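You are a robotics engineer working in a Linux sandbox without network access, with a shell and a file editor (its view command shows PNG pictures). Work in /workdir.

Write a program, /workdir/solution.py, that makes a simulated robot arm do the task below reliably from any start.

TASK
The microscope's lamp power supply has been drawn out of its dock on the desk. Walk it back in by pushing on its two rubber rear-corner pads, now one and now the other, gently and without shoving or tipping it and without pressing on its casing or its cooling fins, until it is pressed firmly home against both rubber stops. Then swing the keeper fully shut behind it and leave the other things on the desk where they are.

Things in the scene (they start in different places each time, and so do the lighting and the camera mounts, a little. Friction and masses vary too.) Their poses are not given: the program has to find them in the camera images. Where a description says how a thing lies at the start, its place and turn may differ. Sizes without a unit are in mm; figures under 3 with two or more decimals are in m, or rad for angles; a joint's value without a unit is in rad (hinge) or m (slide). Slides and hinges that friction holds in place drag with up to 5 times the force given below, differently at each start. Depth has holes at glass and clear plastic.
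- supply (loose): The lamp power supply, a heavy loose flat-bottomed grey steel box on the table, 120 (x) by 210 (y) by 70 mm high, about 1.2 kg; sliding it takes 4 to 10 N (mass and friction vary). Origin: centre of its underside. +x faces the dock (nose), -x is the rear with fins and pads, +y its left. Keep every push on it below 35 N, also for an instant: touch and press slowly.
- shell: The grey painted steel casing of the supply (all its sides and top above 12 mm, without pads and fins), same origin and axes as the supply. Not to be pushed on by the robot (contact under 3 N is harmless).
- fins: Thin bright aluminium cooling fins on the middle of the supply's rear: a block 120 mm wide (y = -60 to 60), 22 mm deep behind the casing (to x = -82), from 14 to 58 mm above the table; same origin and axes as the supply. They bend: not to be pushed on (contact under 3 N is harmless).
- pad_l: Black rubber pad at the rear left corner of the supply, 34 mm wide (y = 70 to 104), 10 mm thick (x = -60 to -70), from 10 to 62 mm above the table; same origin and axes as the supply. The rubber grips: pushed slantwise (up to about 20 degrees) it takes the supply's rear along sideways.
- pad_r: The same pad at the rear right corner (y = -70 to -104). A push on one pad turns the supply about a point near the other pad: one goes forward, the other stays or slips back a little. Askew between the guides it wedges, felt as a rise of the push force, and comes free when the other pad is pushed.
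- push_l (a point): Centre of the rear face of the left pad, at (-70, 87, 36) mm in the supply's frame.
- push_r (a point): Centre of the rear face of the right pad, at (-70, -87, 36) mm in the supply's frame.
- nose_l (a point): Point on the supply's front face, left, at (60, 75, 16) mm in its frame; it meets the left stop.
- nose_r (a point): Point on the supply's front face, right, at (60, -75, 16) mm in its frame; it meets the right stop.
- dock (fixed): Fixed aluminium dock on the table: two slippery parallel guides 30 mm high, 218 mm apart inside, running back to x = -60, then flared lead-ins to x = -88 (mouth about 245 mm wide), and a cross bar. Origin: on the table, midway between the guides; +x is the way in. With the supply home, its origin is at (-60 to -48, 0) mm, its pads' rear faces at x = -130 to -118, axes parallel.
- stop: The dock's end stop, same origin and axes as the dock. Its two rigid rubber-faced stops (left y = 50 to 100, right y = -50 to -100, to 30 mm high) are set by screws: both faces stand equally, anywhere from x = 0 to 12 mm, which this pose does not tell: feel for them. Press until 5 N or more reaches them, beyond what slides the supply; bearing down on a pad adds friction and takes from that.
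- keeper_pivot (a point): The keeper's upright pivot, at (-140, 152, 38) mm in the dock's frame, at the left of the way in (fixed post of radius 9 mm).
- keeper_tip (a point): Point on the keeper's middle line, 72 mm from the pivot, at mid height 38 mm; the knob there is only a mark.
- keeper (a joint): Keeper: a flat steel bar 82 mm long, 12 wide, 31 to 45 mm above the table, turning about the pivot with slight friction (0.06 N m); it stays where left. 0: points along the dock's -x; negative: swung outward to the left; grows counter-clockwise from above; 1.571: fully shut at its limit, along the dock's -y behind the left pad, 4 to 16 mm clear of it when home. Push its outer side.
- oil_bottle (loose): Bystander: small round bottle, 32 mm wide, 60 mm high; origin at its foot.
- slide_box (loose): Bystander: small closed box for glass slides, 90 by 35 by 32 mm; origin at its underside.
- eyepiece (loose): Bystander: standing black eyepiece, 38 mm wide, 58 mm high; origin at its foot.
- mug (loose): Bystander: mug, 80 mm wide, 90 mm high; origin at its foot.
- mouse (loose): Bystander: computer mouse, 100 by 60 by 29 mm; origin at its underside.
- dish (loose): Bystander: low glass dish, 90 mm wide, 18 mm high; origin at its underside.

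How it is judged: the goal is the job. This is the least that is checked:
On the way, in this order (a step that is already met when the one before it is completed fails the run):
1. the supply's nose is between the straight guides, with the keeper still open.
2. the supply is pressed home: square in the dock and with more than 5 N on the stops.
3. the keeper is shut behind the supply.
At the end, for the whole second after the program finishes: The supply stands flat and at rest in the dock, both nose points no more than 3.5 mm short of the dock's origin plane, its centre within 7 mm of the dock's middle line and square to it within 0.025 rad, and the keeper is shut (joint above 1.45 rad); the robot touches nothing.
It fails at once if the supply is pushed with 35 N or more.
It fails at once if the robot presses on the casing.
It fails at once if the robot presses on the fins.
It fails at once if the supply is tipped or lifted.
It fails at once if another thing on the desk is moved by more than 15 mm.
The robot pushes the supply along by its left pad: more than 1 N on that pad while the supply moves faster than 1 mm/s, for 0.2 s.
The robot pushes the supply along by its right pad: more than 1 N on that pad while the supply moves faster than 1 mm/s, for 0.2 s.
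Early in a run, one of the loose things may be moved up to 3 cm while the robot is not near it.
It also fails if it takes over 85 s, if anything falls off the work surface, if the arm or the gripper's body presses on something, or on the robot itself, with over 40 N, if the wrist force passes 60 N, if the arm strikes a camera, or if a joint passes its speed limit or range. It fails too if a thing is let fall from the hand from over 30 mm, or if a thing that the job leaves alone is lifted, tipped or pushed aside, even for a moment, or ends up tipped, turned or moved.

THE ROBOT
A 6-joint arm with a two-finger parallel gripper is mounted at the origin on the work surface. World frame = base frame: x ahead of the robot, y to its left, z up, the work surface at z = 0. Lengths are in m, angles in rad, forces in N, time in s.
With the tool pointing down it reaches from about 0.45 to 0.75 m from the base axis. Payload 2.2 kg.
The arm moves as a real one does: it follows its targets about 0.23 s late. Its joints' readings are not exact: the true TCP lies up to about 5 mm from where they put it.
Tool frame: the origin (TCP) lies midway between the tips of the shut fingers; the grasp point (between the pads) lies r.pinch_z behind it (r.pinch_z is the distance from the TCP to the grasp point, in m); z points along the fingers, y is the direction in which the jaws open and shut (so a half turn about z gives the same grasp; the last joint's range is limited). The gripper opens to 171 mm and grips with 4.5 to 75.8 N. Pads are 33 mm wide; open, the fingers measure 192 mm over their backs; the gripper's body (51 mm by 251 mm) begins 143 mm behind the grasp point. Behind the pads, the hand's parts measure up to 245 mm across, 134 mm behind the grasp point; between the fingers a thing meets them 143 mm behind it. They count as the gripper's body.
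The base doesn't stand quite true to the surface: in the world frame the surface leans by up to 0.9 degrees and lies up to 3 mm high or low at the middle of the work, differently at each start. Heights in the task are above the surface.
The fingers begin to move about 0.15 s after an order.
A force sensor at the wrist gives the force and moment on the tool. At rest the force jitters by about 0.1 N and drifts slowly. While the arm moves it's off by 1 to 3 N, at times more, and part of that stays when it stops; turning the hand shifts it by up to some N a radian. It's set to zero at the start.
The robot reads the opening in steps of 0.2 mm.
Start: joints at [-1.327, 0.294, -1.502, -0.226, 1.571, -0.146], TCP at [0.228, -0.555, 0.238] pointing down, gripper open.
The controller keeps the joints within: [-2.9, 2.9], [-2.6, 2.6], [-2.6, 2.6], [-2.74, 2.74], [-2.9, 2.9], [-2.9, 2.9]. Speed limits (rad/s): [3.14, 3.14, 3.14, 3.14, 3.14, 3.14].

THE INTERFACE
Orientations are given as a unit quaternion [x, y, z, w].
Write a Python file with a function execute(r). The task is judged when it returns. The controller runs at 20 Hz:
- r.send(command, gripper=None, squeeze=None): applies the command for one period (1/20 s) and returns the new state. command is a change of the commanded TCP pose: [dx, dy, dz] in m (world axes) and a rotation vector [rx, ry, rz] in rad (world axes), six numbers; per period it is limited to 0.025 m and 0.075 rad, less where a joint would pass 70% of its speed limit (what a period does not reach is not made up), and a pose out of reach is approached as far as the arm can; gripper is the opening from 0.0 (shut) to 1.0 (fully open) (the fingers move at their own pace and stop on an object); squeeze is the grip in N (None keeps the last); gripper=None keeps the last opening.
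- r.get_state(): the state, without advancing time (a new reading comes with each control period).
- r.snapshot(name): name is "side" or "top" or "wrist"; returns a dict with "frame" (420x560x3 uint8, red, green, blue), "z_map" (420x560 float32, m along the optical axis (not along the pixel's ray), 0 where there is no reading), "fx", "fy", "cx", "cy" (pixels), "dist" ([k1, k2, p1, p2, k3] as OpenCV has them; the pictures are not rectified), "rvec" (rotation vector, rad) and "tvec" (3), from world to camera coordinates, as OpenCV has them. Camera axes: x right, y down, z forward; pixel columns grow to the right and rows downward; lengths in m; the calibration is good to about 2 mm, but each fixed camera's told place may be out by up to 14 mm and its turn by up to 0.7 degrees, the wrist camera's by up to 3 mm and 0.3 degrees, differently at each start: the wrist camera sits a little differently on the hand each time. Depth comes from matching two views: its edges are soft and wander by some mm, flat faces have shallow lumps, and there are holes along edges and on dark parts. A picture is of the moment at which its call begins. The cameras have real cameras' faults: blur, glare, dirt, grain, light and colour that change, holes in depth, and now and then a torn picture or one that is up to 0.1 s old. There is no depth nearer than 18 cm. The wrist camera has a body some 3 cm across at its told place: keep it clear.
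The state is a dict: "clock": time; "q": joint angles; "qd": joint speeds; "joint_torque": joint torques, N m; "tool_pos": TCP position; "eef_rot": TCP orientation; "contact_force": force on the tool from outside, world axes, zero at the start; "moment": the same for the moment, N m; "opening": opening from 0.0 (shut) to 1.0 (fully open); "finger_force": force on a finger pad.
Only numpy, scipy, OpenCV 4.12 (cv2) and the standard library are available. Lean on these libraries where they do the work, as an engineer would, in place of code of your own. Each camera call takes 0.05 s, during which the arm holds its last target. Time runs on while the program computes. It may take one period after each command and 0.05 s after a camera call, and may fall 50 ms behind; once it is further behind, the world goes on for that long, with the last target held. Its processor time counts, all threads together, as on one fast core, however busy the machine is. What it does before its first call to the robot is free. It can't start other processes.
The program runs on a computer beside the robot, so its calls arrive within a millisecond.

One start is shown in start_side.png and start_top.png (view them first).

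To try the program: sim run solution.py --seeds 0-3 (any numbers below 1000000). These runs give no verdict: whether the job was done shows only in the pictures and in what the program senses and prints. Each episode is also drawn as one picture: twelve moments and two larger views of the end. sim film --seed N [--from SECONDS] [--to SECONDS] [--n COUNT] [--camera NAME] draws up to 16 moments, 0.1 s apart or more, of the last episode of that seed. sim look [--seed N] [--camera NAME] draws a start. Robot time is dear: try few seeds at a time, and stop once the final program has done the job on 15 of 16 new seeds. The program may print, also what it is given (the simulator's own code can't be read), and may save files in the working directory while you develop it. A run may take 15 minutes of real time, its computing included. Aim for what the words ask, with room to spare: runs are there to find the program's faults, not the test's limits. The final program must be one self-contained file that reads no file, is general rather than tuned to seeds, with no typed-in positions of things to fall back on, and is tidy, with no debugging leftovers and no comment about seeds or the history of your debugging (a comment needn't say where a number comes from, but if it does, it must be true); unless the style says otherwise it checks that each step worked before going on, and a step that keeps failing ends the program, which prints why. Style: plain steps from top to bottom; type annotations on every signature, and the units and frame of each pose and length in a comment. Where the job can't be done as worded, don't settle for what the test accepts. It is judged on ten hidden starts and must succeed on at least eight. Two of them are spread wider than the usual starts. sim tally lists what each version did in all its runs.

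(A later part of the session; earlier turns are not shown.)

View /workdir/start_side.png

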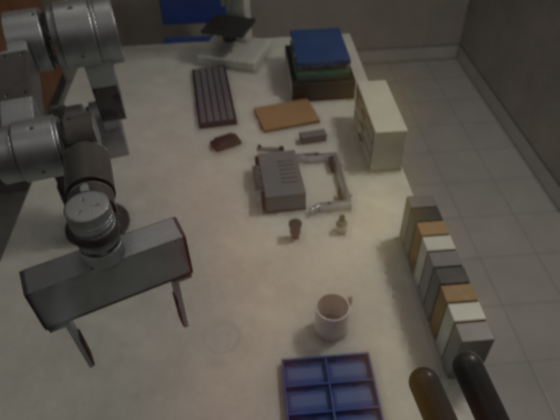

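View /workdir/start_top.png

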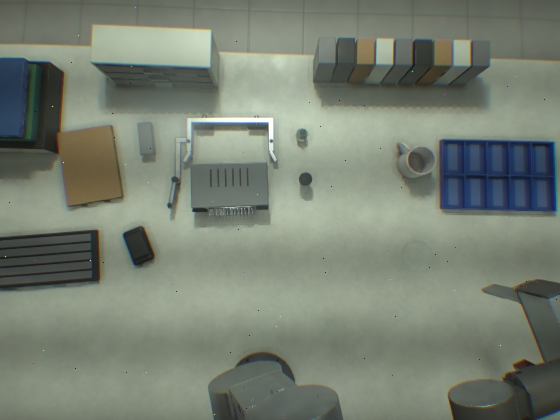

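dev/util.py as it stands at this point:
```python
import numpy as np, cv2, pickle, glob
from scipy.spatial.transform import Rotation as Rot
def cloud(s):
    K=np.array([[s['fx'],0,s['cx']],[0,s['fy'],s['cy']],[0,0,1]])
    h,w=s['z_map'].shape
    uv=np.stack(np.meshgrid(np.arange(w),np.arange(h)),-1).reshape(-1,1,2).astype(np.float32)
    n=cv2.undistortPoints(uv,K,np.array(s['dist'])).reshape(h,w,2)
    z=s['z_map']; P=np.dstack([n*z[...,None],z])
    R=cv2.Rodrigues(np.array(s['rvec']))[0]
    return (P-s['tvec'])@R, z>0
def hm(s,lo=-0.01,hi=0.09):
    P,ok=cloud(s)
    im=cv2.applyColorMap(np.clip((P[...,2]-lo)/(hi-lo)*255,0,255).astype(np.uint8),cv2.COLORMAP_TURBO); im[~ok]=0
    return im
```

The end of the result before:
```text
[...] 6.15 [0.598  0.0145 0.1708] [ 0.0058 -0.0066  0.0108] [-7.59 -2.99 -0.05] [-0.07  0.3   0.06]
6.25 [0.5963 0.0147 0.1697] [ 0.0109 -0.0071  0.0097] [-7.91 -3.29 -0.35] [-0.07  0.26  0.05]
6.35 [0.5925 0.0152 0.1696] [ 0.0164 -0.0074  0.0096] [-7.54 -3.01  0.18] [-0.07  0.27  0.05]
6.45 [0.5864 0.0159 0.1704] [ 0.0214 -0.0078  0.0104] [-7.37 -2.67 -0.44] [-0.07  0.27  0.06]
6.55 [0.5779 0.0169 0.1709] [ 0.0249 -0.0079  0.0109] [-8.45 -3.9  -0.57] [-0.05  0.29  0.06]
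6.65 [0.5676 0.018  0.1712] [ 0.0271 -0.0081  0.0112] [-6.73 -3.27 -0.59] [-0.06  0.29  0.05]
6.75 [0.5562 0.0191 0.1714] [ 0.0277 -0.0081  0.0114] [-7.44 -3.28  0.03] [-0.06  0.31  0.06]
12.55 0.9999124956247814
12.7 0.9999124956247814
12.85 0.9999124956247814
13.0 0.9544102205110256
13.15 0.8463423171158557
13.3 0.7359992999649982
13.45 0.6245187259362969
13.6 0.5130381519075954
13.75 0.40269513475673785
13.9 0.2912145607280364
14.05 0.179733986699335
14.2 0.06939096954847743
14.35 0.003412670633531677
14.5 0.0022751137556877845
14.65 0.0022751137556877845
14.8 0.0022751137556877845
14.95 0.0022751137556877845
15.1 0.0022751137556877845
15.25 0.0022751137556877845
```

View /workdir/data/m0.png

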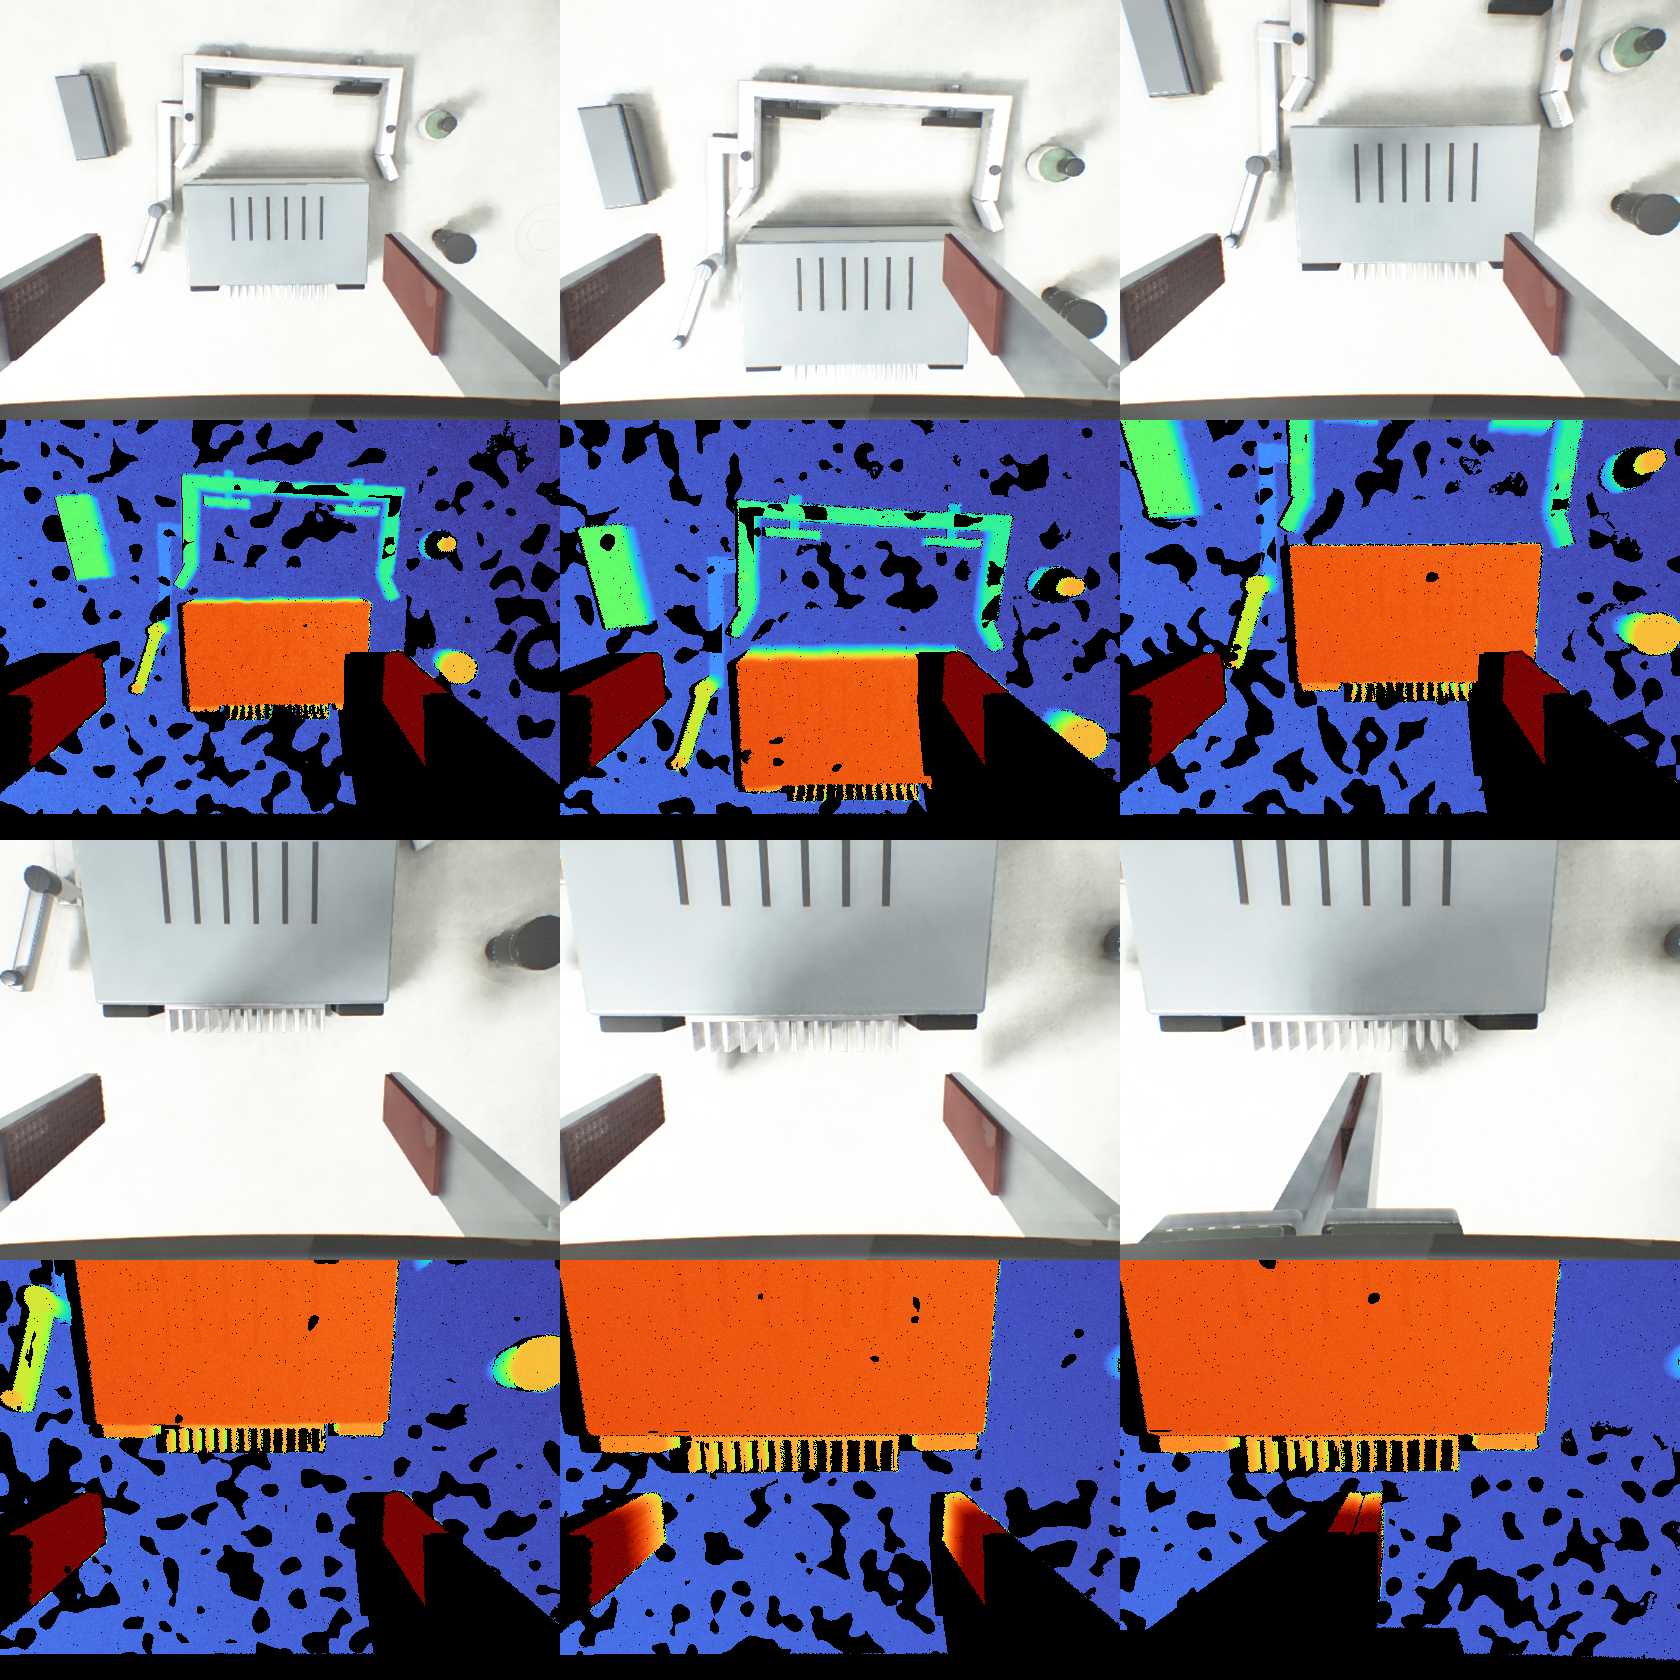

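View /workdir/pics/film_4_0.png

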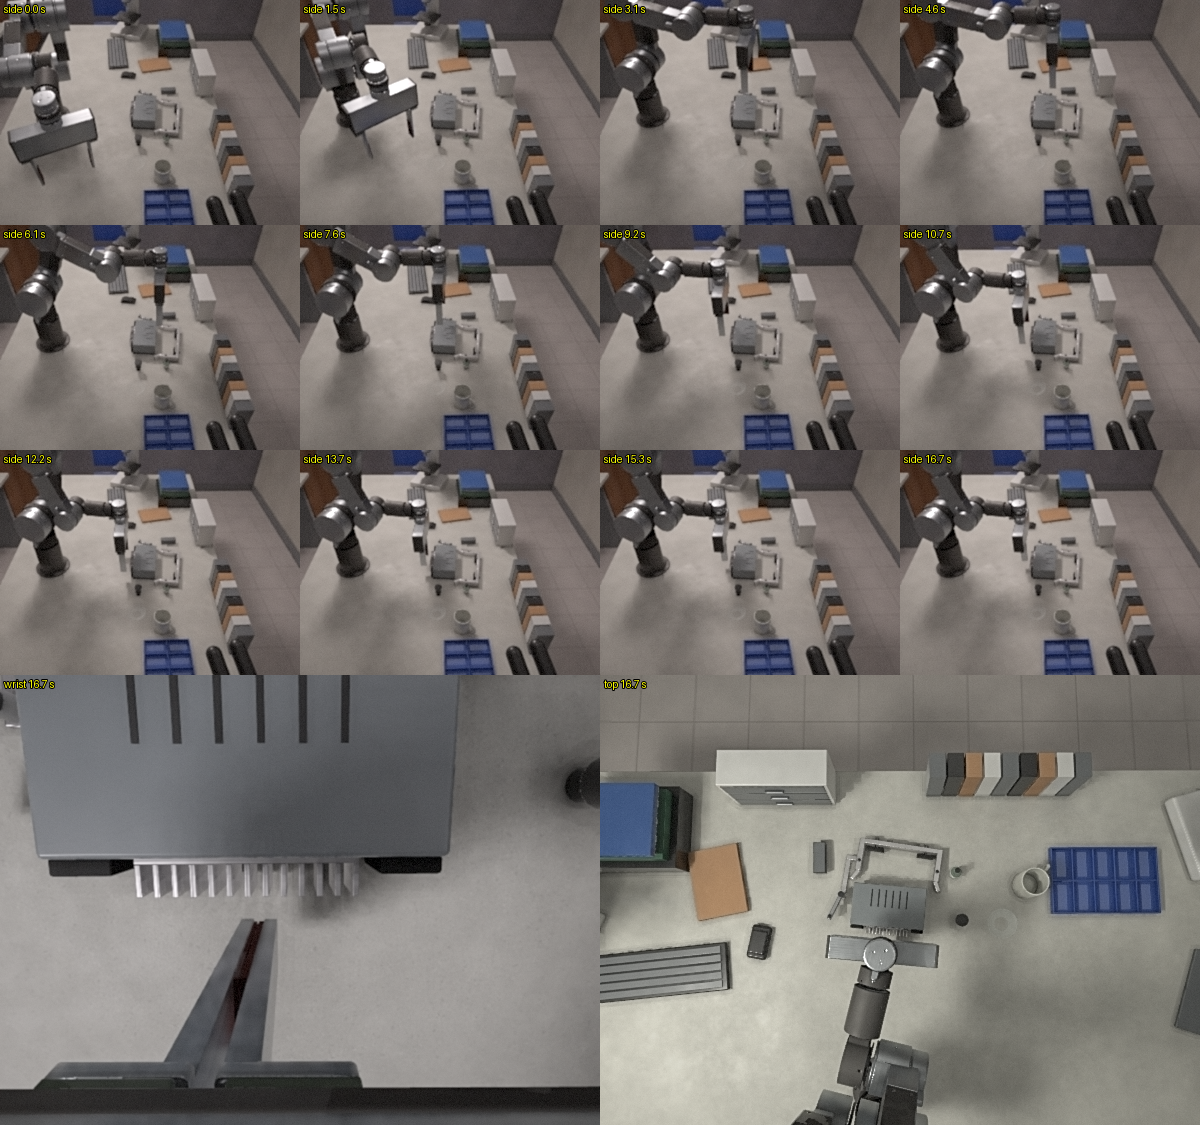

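```bash
cd /workdir; cat > dev/ortho.py <<'E'
import sys; sys.path.insert(0,'dev')
from util import *
np.set_printoptions(precision=4,suppress=True,linewidth=200)
fs=sorted(glob.glob('data/p1*'))
rows=[]
for f in fs:
  d=pickle.load(open(f,'rb'));row=[]
  for k in ('v1','v2','v3'):
    s=d[k]['wrist'];P,ok=cloud(s);P=P[ok]
    A=np.c_[P[:,:2],np.ones(len(P))];z=P[:,2];w=abs(z)<.012
    for t in(.005,.003,.003): c=np.linalg.lstsq(A[w],z[w],rcond=None)[0]; w=abs(A@c-z)<t
    H=z-A@c; print(k,c,H[w].std(),np.median(H[abs(H-.07)<.006]),np.median(H[abs(H-.03)<.004]))
    im=np.full((560,560),-1.);u=((.25-P[:,1])*1200).astype(int);v=((.8-P[:,0])*1200).astype(int)
    m=(u>=0)&(u<560)&(v>=0)&(v<560)&(H<.1)
    np.maximum.at(im,(v[m],u[m]),H[m])
    o=cv2.applyColorMap(np.clip((im+.005)/.085*255,0,255).astype(np.uint8),cv2.COLORMAP_TURBO);o[im<-.5]=0
    row.append(o)
  rows.append(np.hstack(row))
  for k in('v5','v6','v1'):
    s=d[k]['wrist'];st=d[k]['state'];P,ok=cloud(s);T=(P[ok]-st['tool_pos'])@Rot.from_quat(st['eef_rot']).as_matrix()
    for z0 in (-.004,-.015,-.03,-.045):
      for sg in (1,-1):
        m=(abs(T[:,2]-z0)<.003)&(abs(T[:,0])<.028)&(T[:,1]*sg>0)&(abs(T[:,1])<.11)
        if m.sum()>5 and k!='v5':print('  ',k,z0,sg,m.sum(),np.percentile(T[m,0],[1,99]),np.percentile(T[m,1],[1,50,99]))
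cv2.imwrite('data/m.png',np.vstack(rows))
E
python3 dev/ortho.py
```

View /workdir/data/m.png

View /workdir/data/m2.png

```text
v1 [-0.0059  0.0093  0.0031] 0.001028236281157293 0.07005696791933931 0.030320622254759552
v2 [-0.0059  0.0091  0.0034] 0.000888651232875149 0.07003144001991013 0.030323810868608414
v3 [-0.0058  0.0091  0.0031] 0.0008805069970885689 0.0700532979377364 0.030679410889084584
   v6 -0.004 1 35 [-0.0189  0.0147] [0.0004 0.0059 0.0106]
   v6 -0.004 -1 31 [0.013  0.0152] [-0.0092 -0.0056 -0.001 ]
   v6 -0.015 1 53 [-0.0064  0.0151] [0.0003 0.0065 0.011 ]
   v6 -0.015 -1 40 [0.013  0.0157] [-0.0094 -0.0052 -0.0008]
   v6 -0.03 1 79 [-0.0181  0.0152] [0.0007 0.0072 0.0113]
   v6 -0.03 -1 66 [0.0135 0.0154] [-0.0099 -0.0048 -0.0007]
   v6 -0.045 1 91 [-0.0082  0.0152] [0.0003 0.0067 0.0117]
   v6 -0.045 -1 75 [0.013  0.0151] [-0.0102 -0.0057 -0.0009]
   v1 -0.004 1 124 [-0.0155  0.0151] [0.0848 0.0857 0.1033]
   v1 -0.004 -1 138 [-0.0207  0.015 ] [-0.0947 -0.086  -0.0848]
   v1 -0.015 1 191 [-0.015   0.0154] [0.0849 0.0858 0.0946]
   v1 -0.015 -1 324 [-0.0172  0.0152] [-0.0945 -0.0858 -0.0847]
   v1 -0.03 1 244 [-0.0154  0.0156] [0.0852 0.0858 0.1019]
   v1 -0.03 -1 383 [-0.0171  0.0149] [-0.0946 -0.0858 -0.0847]
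   v1 -0.045 1 311 [-0.0155  0.015 ] [0.0852 0.0858 0.0967]
   v1 -0.045 -1 491 [-0.016   0.0149] [-0.0949 -0.0858 -0.0847]
v1 [-0.0029  0.0049 -0.003 ] 0.001036525022503799 0.0700142282784188 0.030068164355262578
v2 [-0.0028  0.0048 -0.0027] 0.0008868567039211195 0.07000128286587502 0.030200609701240166
v3 [-0.0025  0.0046 -0.003 ] 0.0008807202229592747 0.07003449240762027 0.030822188021222274
   v6 -0.004 1 47 [-0.0093  0.028 ] [0.0007 0.0077 0.0555]
   v6 -0.004 -1 32 [0.0134 0.0151] [-0.0098 -0.005  -0.0009]
   v6 -0.015 1 51 [-0.0012  0.0149] [0.0009 0.0064 0.0112]
   v6 -0.015 -1 54 [0.0133 0.0151] [-0.0096 -0.0048 -0.0006]
   v6 -0.03 1 87 [-0.0115  0.0151] [0.0005 0.0063 0.0114]
   v6 -0.03 -1 66 [0.0133 0.015 ] [-0.0103 -0.0049 -0.0006]
   v6 -0.045 1 105 [-0.0186  0.0146] [0.0002 0.0072 0.0117]
   v6 -0.045 -1 90 [0.0125 0.0149] [-0.0105 -0.0051 -0.0008]
   v1 -0.004 1 150 [-0.0157  0.0141] [0.0851 0.0857 0.1   ]
   v1 -0.004 -1 197 [-0.0178  0.0145] [-0.0941 -0.086  -0.085 ]
   v1 -0.015 1 199 [-0.0156  0.0143] [0.085  0.0859 0.0993]
   v1 -0.015 -1 316 [-0.017   0.0147] [-0.0947 -0.0859 -0.0848]
   v1 -0.03 1 240 [-0.0154  0.0142] [0.0847 0.0859 0.0977]
   v1 -0.03 -1 400 [-0.0185  0.0151] [-0.0939 -0.086  -0.0849]
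   v1 -0.045 1 294 [-0.0159  0.0145] [0.0849 0.0858 0.0971]
   v1 -0.045 -1 552 [-0.0192  0.015 ] [-0.0949 -0.086  -0.0847]
v1 [-0.0191 -0.0026  0.0075] 0.0010243218758466542 0.0699479026653283 0.030091586075830516
v2 [-0.019  -0.0029  0.0076] 0.0008797020646354236 0.06992140786607946 0.030129931928329558
v3 [-0.019  -0.0026  0.0073] 0.0008677030875043883 0.06993942473677651 0.030599888232445978
   v6 -0.004 1 34 [-0.0129  0.0156] [0.0004 0.0047 0.008 ]
   v6 -0.004 -1 43 [0.0138 0.0155] [-0.0128 -0.0069 -0.0007]
   v6 -0.015 1 43 [-0.0138  0.0156] [0.0002 0.005  0.0082]
   v6 -0.015 -1 62 [0.0134 0.0158] [-0.0122 -0.0064 -0.0001]
   v6 -0.03 1 61 [-0.0235  0.0161] [0.0003 0.0064 0.0085]
   v6 -0.03 -1 84 [0.0139 0.0162] [-0.0126 -0.0065 -0.0001]
   v6 -0.045 1 94 [-0.0166  0.016 ] [0.0002 0.0054 0.009 ]
   v6 -0.045 -1 107 [0.0138 0.0159] [-0.0132 -0.007  -0.0002]
   v1 -0.004 1 115 [-0.0151  0.015 ] [0.0821 0.0829 0.0992]
   v1 -0.004 -1 149 [-0.0205  0.0145] [-0.0978 -0.0888 -0.0876]
   v1 -0.015 1 190 [-0.0142  0.0155] [0.0822 0.0831 0.0949]
   v1 -0.015 -1 323 [-0.0162  0.0151] [-0.0971 -0.0887 -0.0876]
   v1 -0.03 1 244 [-0.0151  0.0155] [0.0824 0.0831 0.0947]
   v1 -0.03 -1 381 [-0.0189  0.0156] [-0.097  -0.0884 -0.0873]
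   v1 -0.045 1 255 [-0.0153  0.0156] [0.0823 0.083  0.0933]
   v1 -0.045 -1 463 [-0.0162  0.0154] [-0.0975 -0.0882 -0.0871]
```

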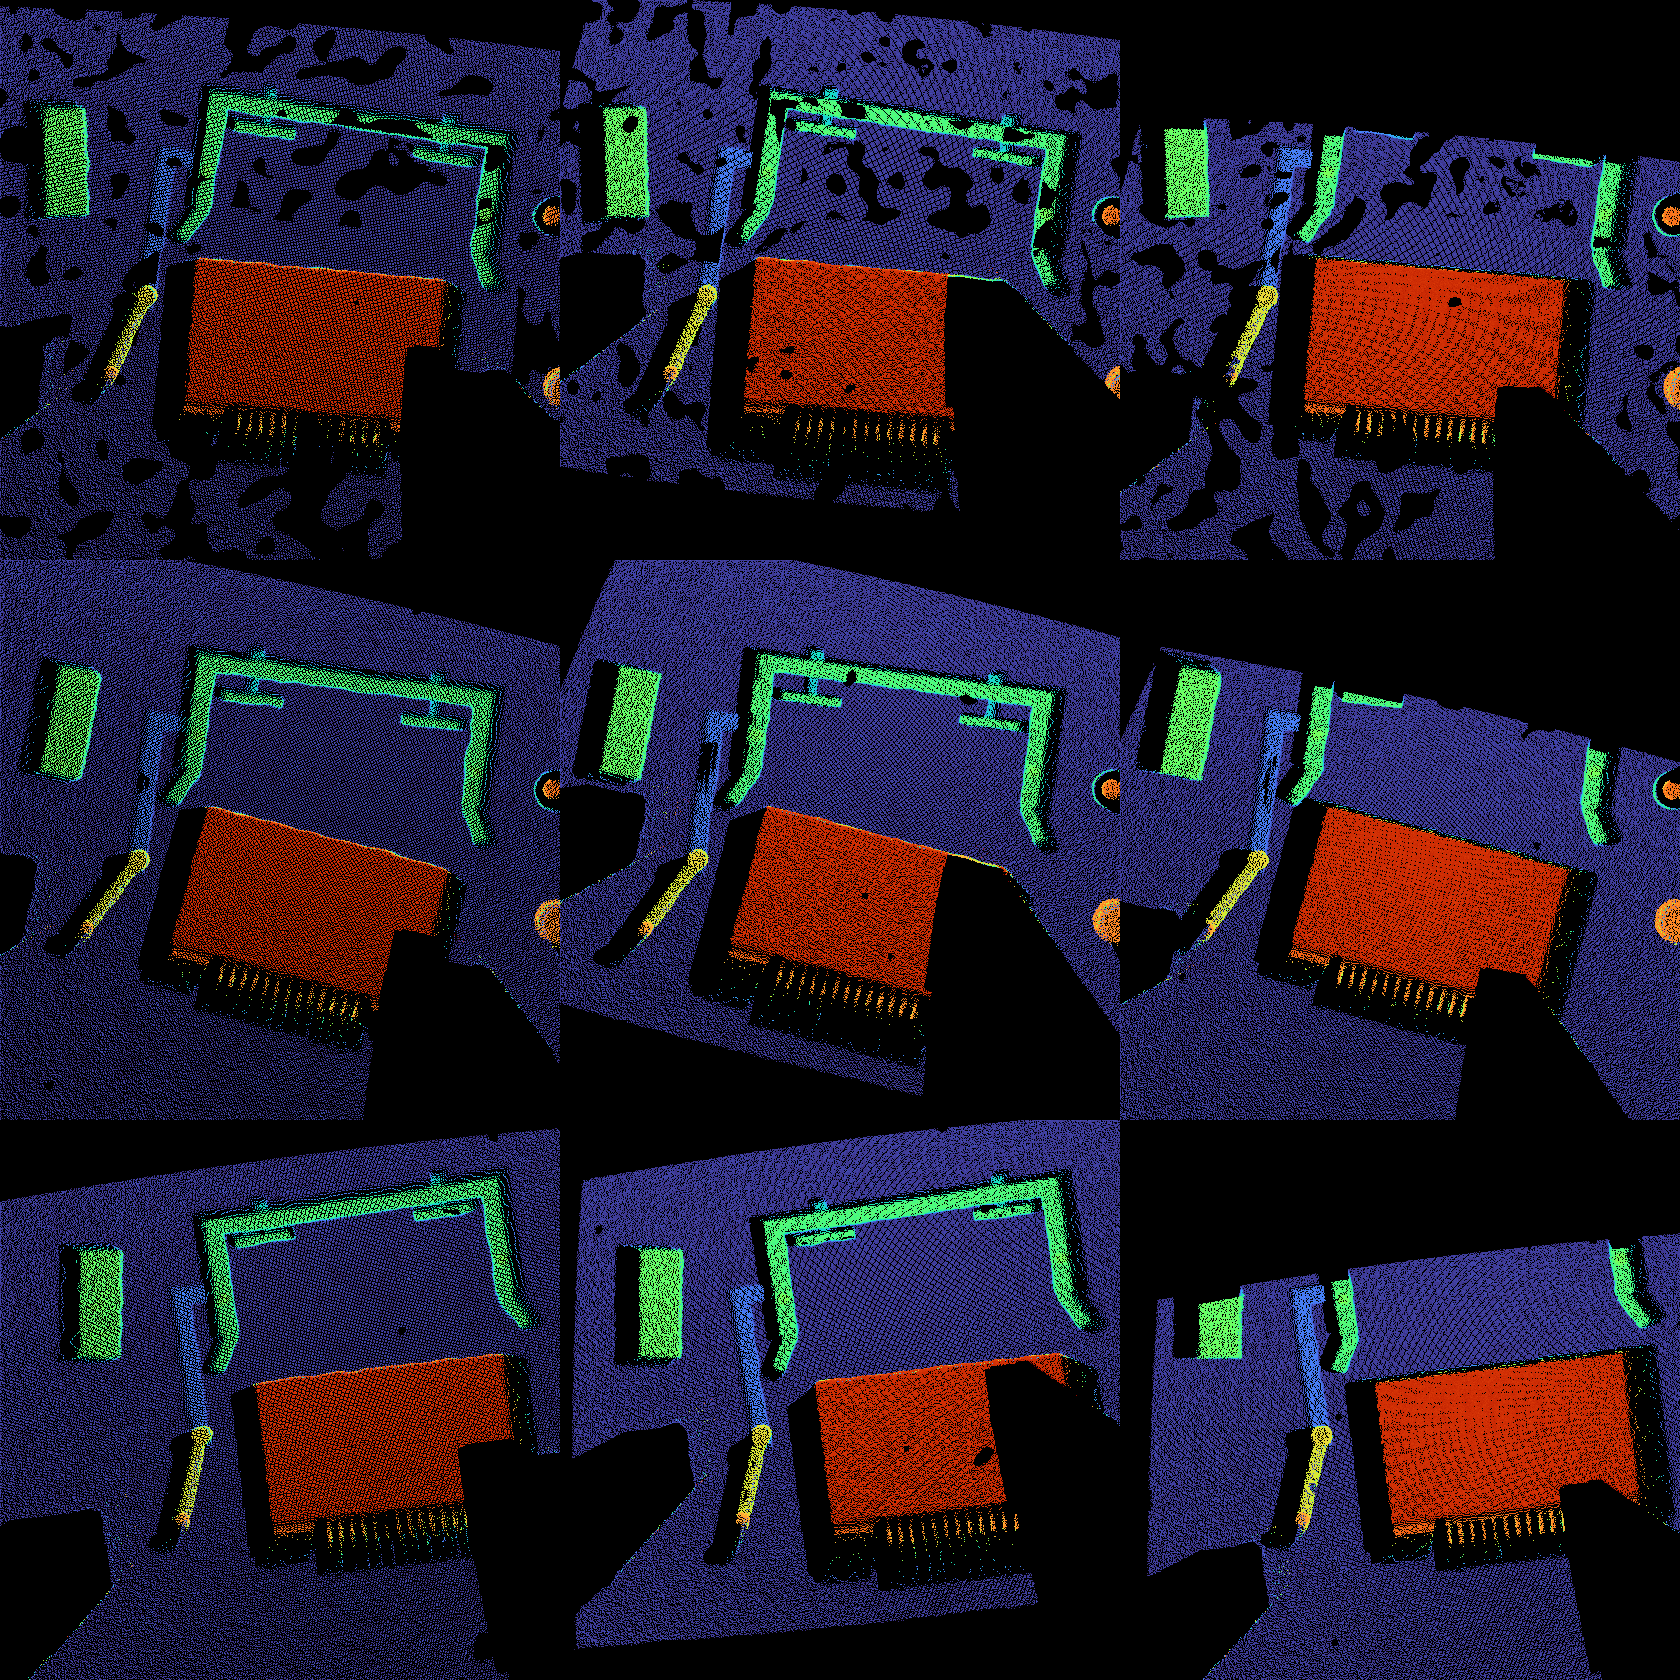

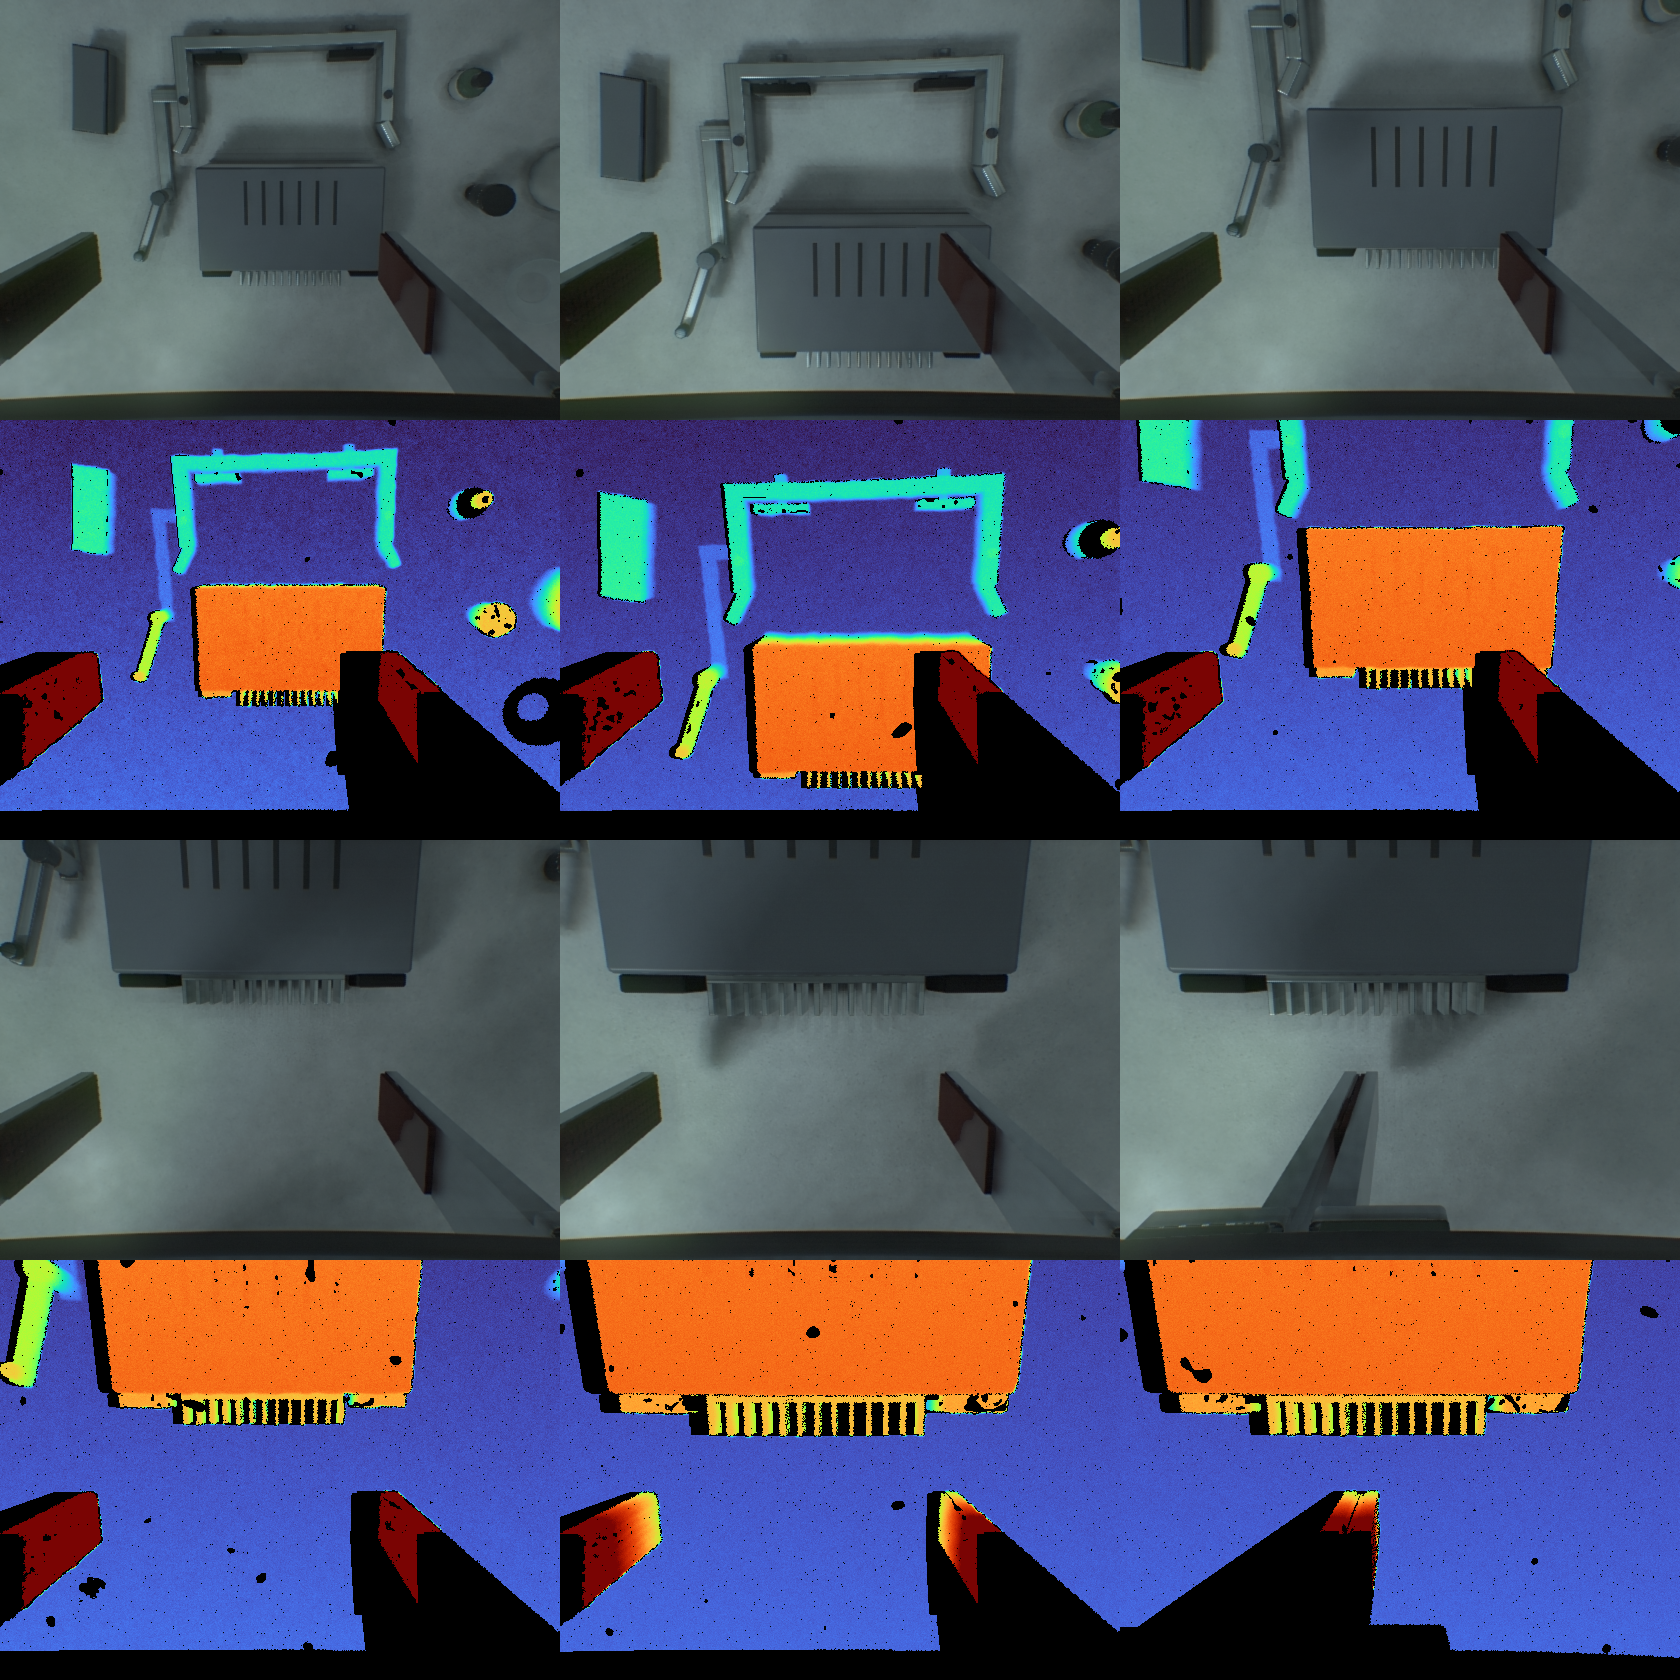

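```bash
cd /workdir; cat > dev/dims.py <<'E'
import sys; sys.path.insert(0,'dev')
from util import *
from scipy.optimize import least_squares
np.set_printoptions(precision=4,suppress=True,linewidth=200)
fs=sorted(glob.glob('data/p1*'));ims=[]
def loc(P,p):
    c,s=np.cos(p[2]),np.sin(p[2]);return (P-p[:2])@np.array([[c,-s],[s,c]])
for f,p0 in zip(fs,[(.675,-.045,-.15),(.675,-.035,-.13),(.69,-.05,.14)]):
  d=pickle.load(open(f,'rb'))
  for k in ('v1','v2'):
    s=d[k]['wrist'];P,ok=cloud(s);P=P[ok]
    A=np.c_[P[:,:2],np.ones(len(P))];z=P[:,2];w=abs(z)<.012
    for t in(.005,.003,.003): c=np.linalg.lstsq(A[w],z[w],rcond=None)[0]; w=abs(A@c-z)<t
    H=z-A@c; n=np.r_[-c[:2],1]; Q=(P-H[:,None]*n)[:,:2]
    T=Q[abs(H-.03)<.003]
    def res(p):
        L=loc(T,p);g=np.where((L[:,0]>-.055)&(L[:,0]<.02),abs(abs(L[:,1])-.117),1);b=np.where(abs(L[:,1])<.105,abs(L[:,0]-.035),1)
        return np.minimum(np.minimum(g,b),.011)
    p=np.array(p0)
    for it in range(8):
        L=loc(T,p);g=(L[:,0]>-.055)&(L[:,0]<.02)&(abs(abs(L[:,1])-.117)<(.02 if it<3 else .011));b=(abs(L[:,1])<.1)&(abs(L[:,0]-.035)<(.02 if it<3 else .01))
        p=least_squares(lambda p:np.r_[abs(loc(T[g],p)[:,1])-.117,loc(T[b],p)[:,0]-.035],p).x
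    L=loc(T,p);K=loc(Q[(H>.046)&(H<.054)],p);K=K[np.hypot(*(K-[-.14,.152]).T)<.016]
    print(k,p,'left',np.percentile(L[g&(L[:,1]>0),1],[2,98]),'right',np.percentile(L[g&(L[:,1]<0),1],[2,98]),'bar',np.percentile(L[b,0],[2,98]),'post',np.median(K,0),len(K))
    if k=='v2':
        L=loc(Q,p);im=np.full((800,800),-1.);u=((.22-L[:,1])*2000).astype(int);v=((.07-L[:,0])*2000).astype(int)
        m=(u>=0)&(u<800)&(v>=0)&(v<800)&(H<.1);np.maximum.at(im,(v[m],u[m]),H[m]);im=cv2.dilate(im,np.ones((2,2)))
        o=cv2.applyColorMap(np.clip((im+.005)/.085*255,0,255).astype(np.uint8),cv2.COLORMAP_TURBO);o[im<-.5]=0
        for x in(0,.012,-.06,-.088,-.14):cv2.line(o,(0,int((.07-x)*2000)),(799,int((.07-x)*2000)),(255,255,255))
        for y in(.109,-.109,.1225,-.1225,.152):cv2.line(o,(int((.22-y)*2000),0),(int((.22-y)*2000),799),(255,255,255))
        ims.append(o[:600])
cv2.imwrite('data/m.png',np.vstack([np.hstack(ims[:2]),np.hstack([ims[2],ims[2]*0])]))
E
python3 dev/dims.py
```

View /workdir/data/m.png

```text
v1 [ 0.6642 -0.0423 -0.1469] left [0.1091 0.1239] right [-0.1235 -0.1091] bar [0.0287 0.0411] post [-0.1357  0.1523] 130
v2 [ 0.6637 -0.0418 -0.1511] left [0.109  0.1234] right [-0.1243 -0.1096] bar [0.0292 0.0417] post [-0.1349  0.1517] 181
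v1 [ 0.664  -0.033  -0.1307] left [0.109  0.1238] right [-0.1236 -0.1088] bar [0.0289 0.0414] post [-0.1353  0.1514] 138
v2 [ 0.6644 -0.0325 -0.1316] left [0.1088 0.1239] right [-0.1228 -0.1092] bar [0.0289 0.0411] post [-0.1356  0.1521] 207
v1 [ 0.6916 -0.0484  0.1486] left [0.1088 0.1238] right [-0.123  -0.1092] bar [0.0291 0.0414] post [-0.1355  0.1535] 121
v2 [ 0.692  -0.048   0.1452] left [0.1086 0.1236] right [-0.1236 -0.1091] bar [0.0288 0.0414] post [-0.135   0.1515] 188
```

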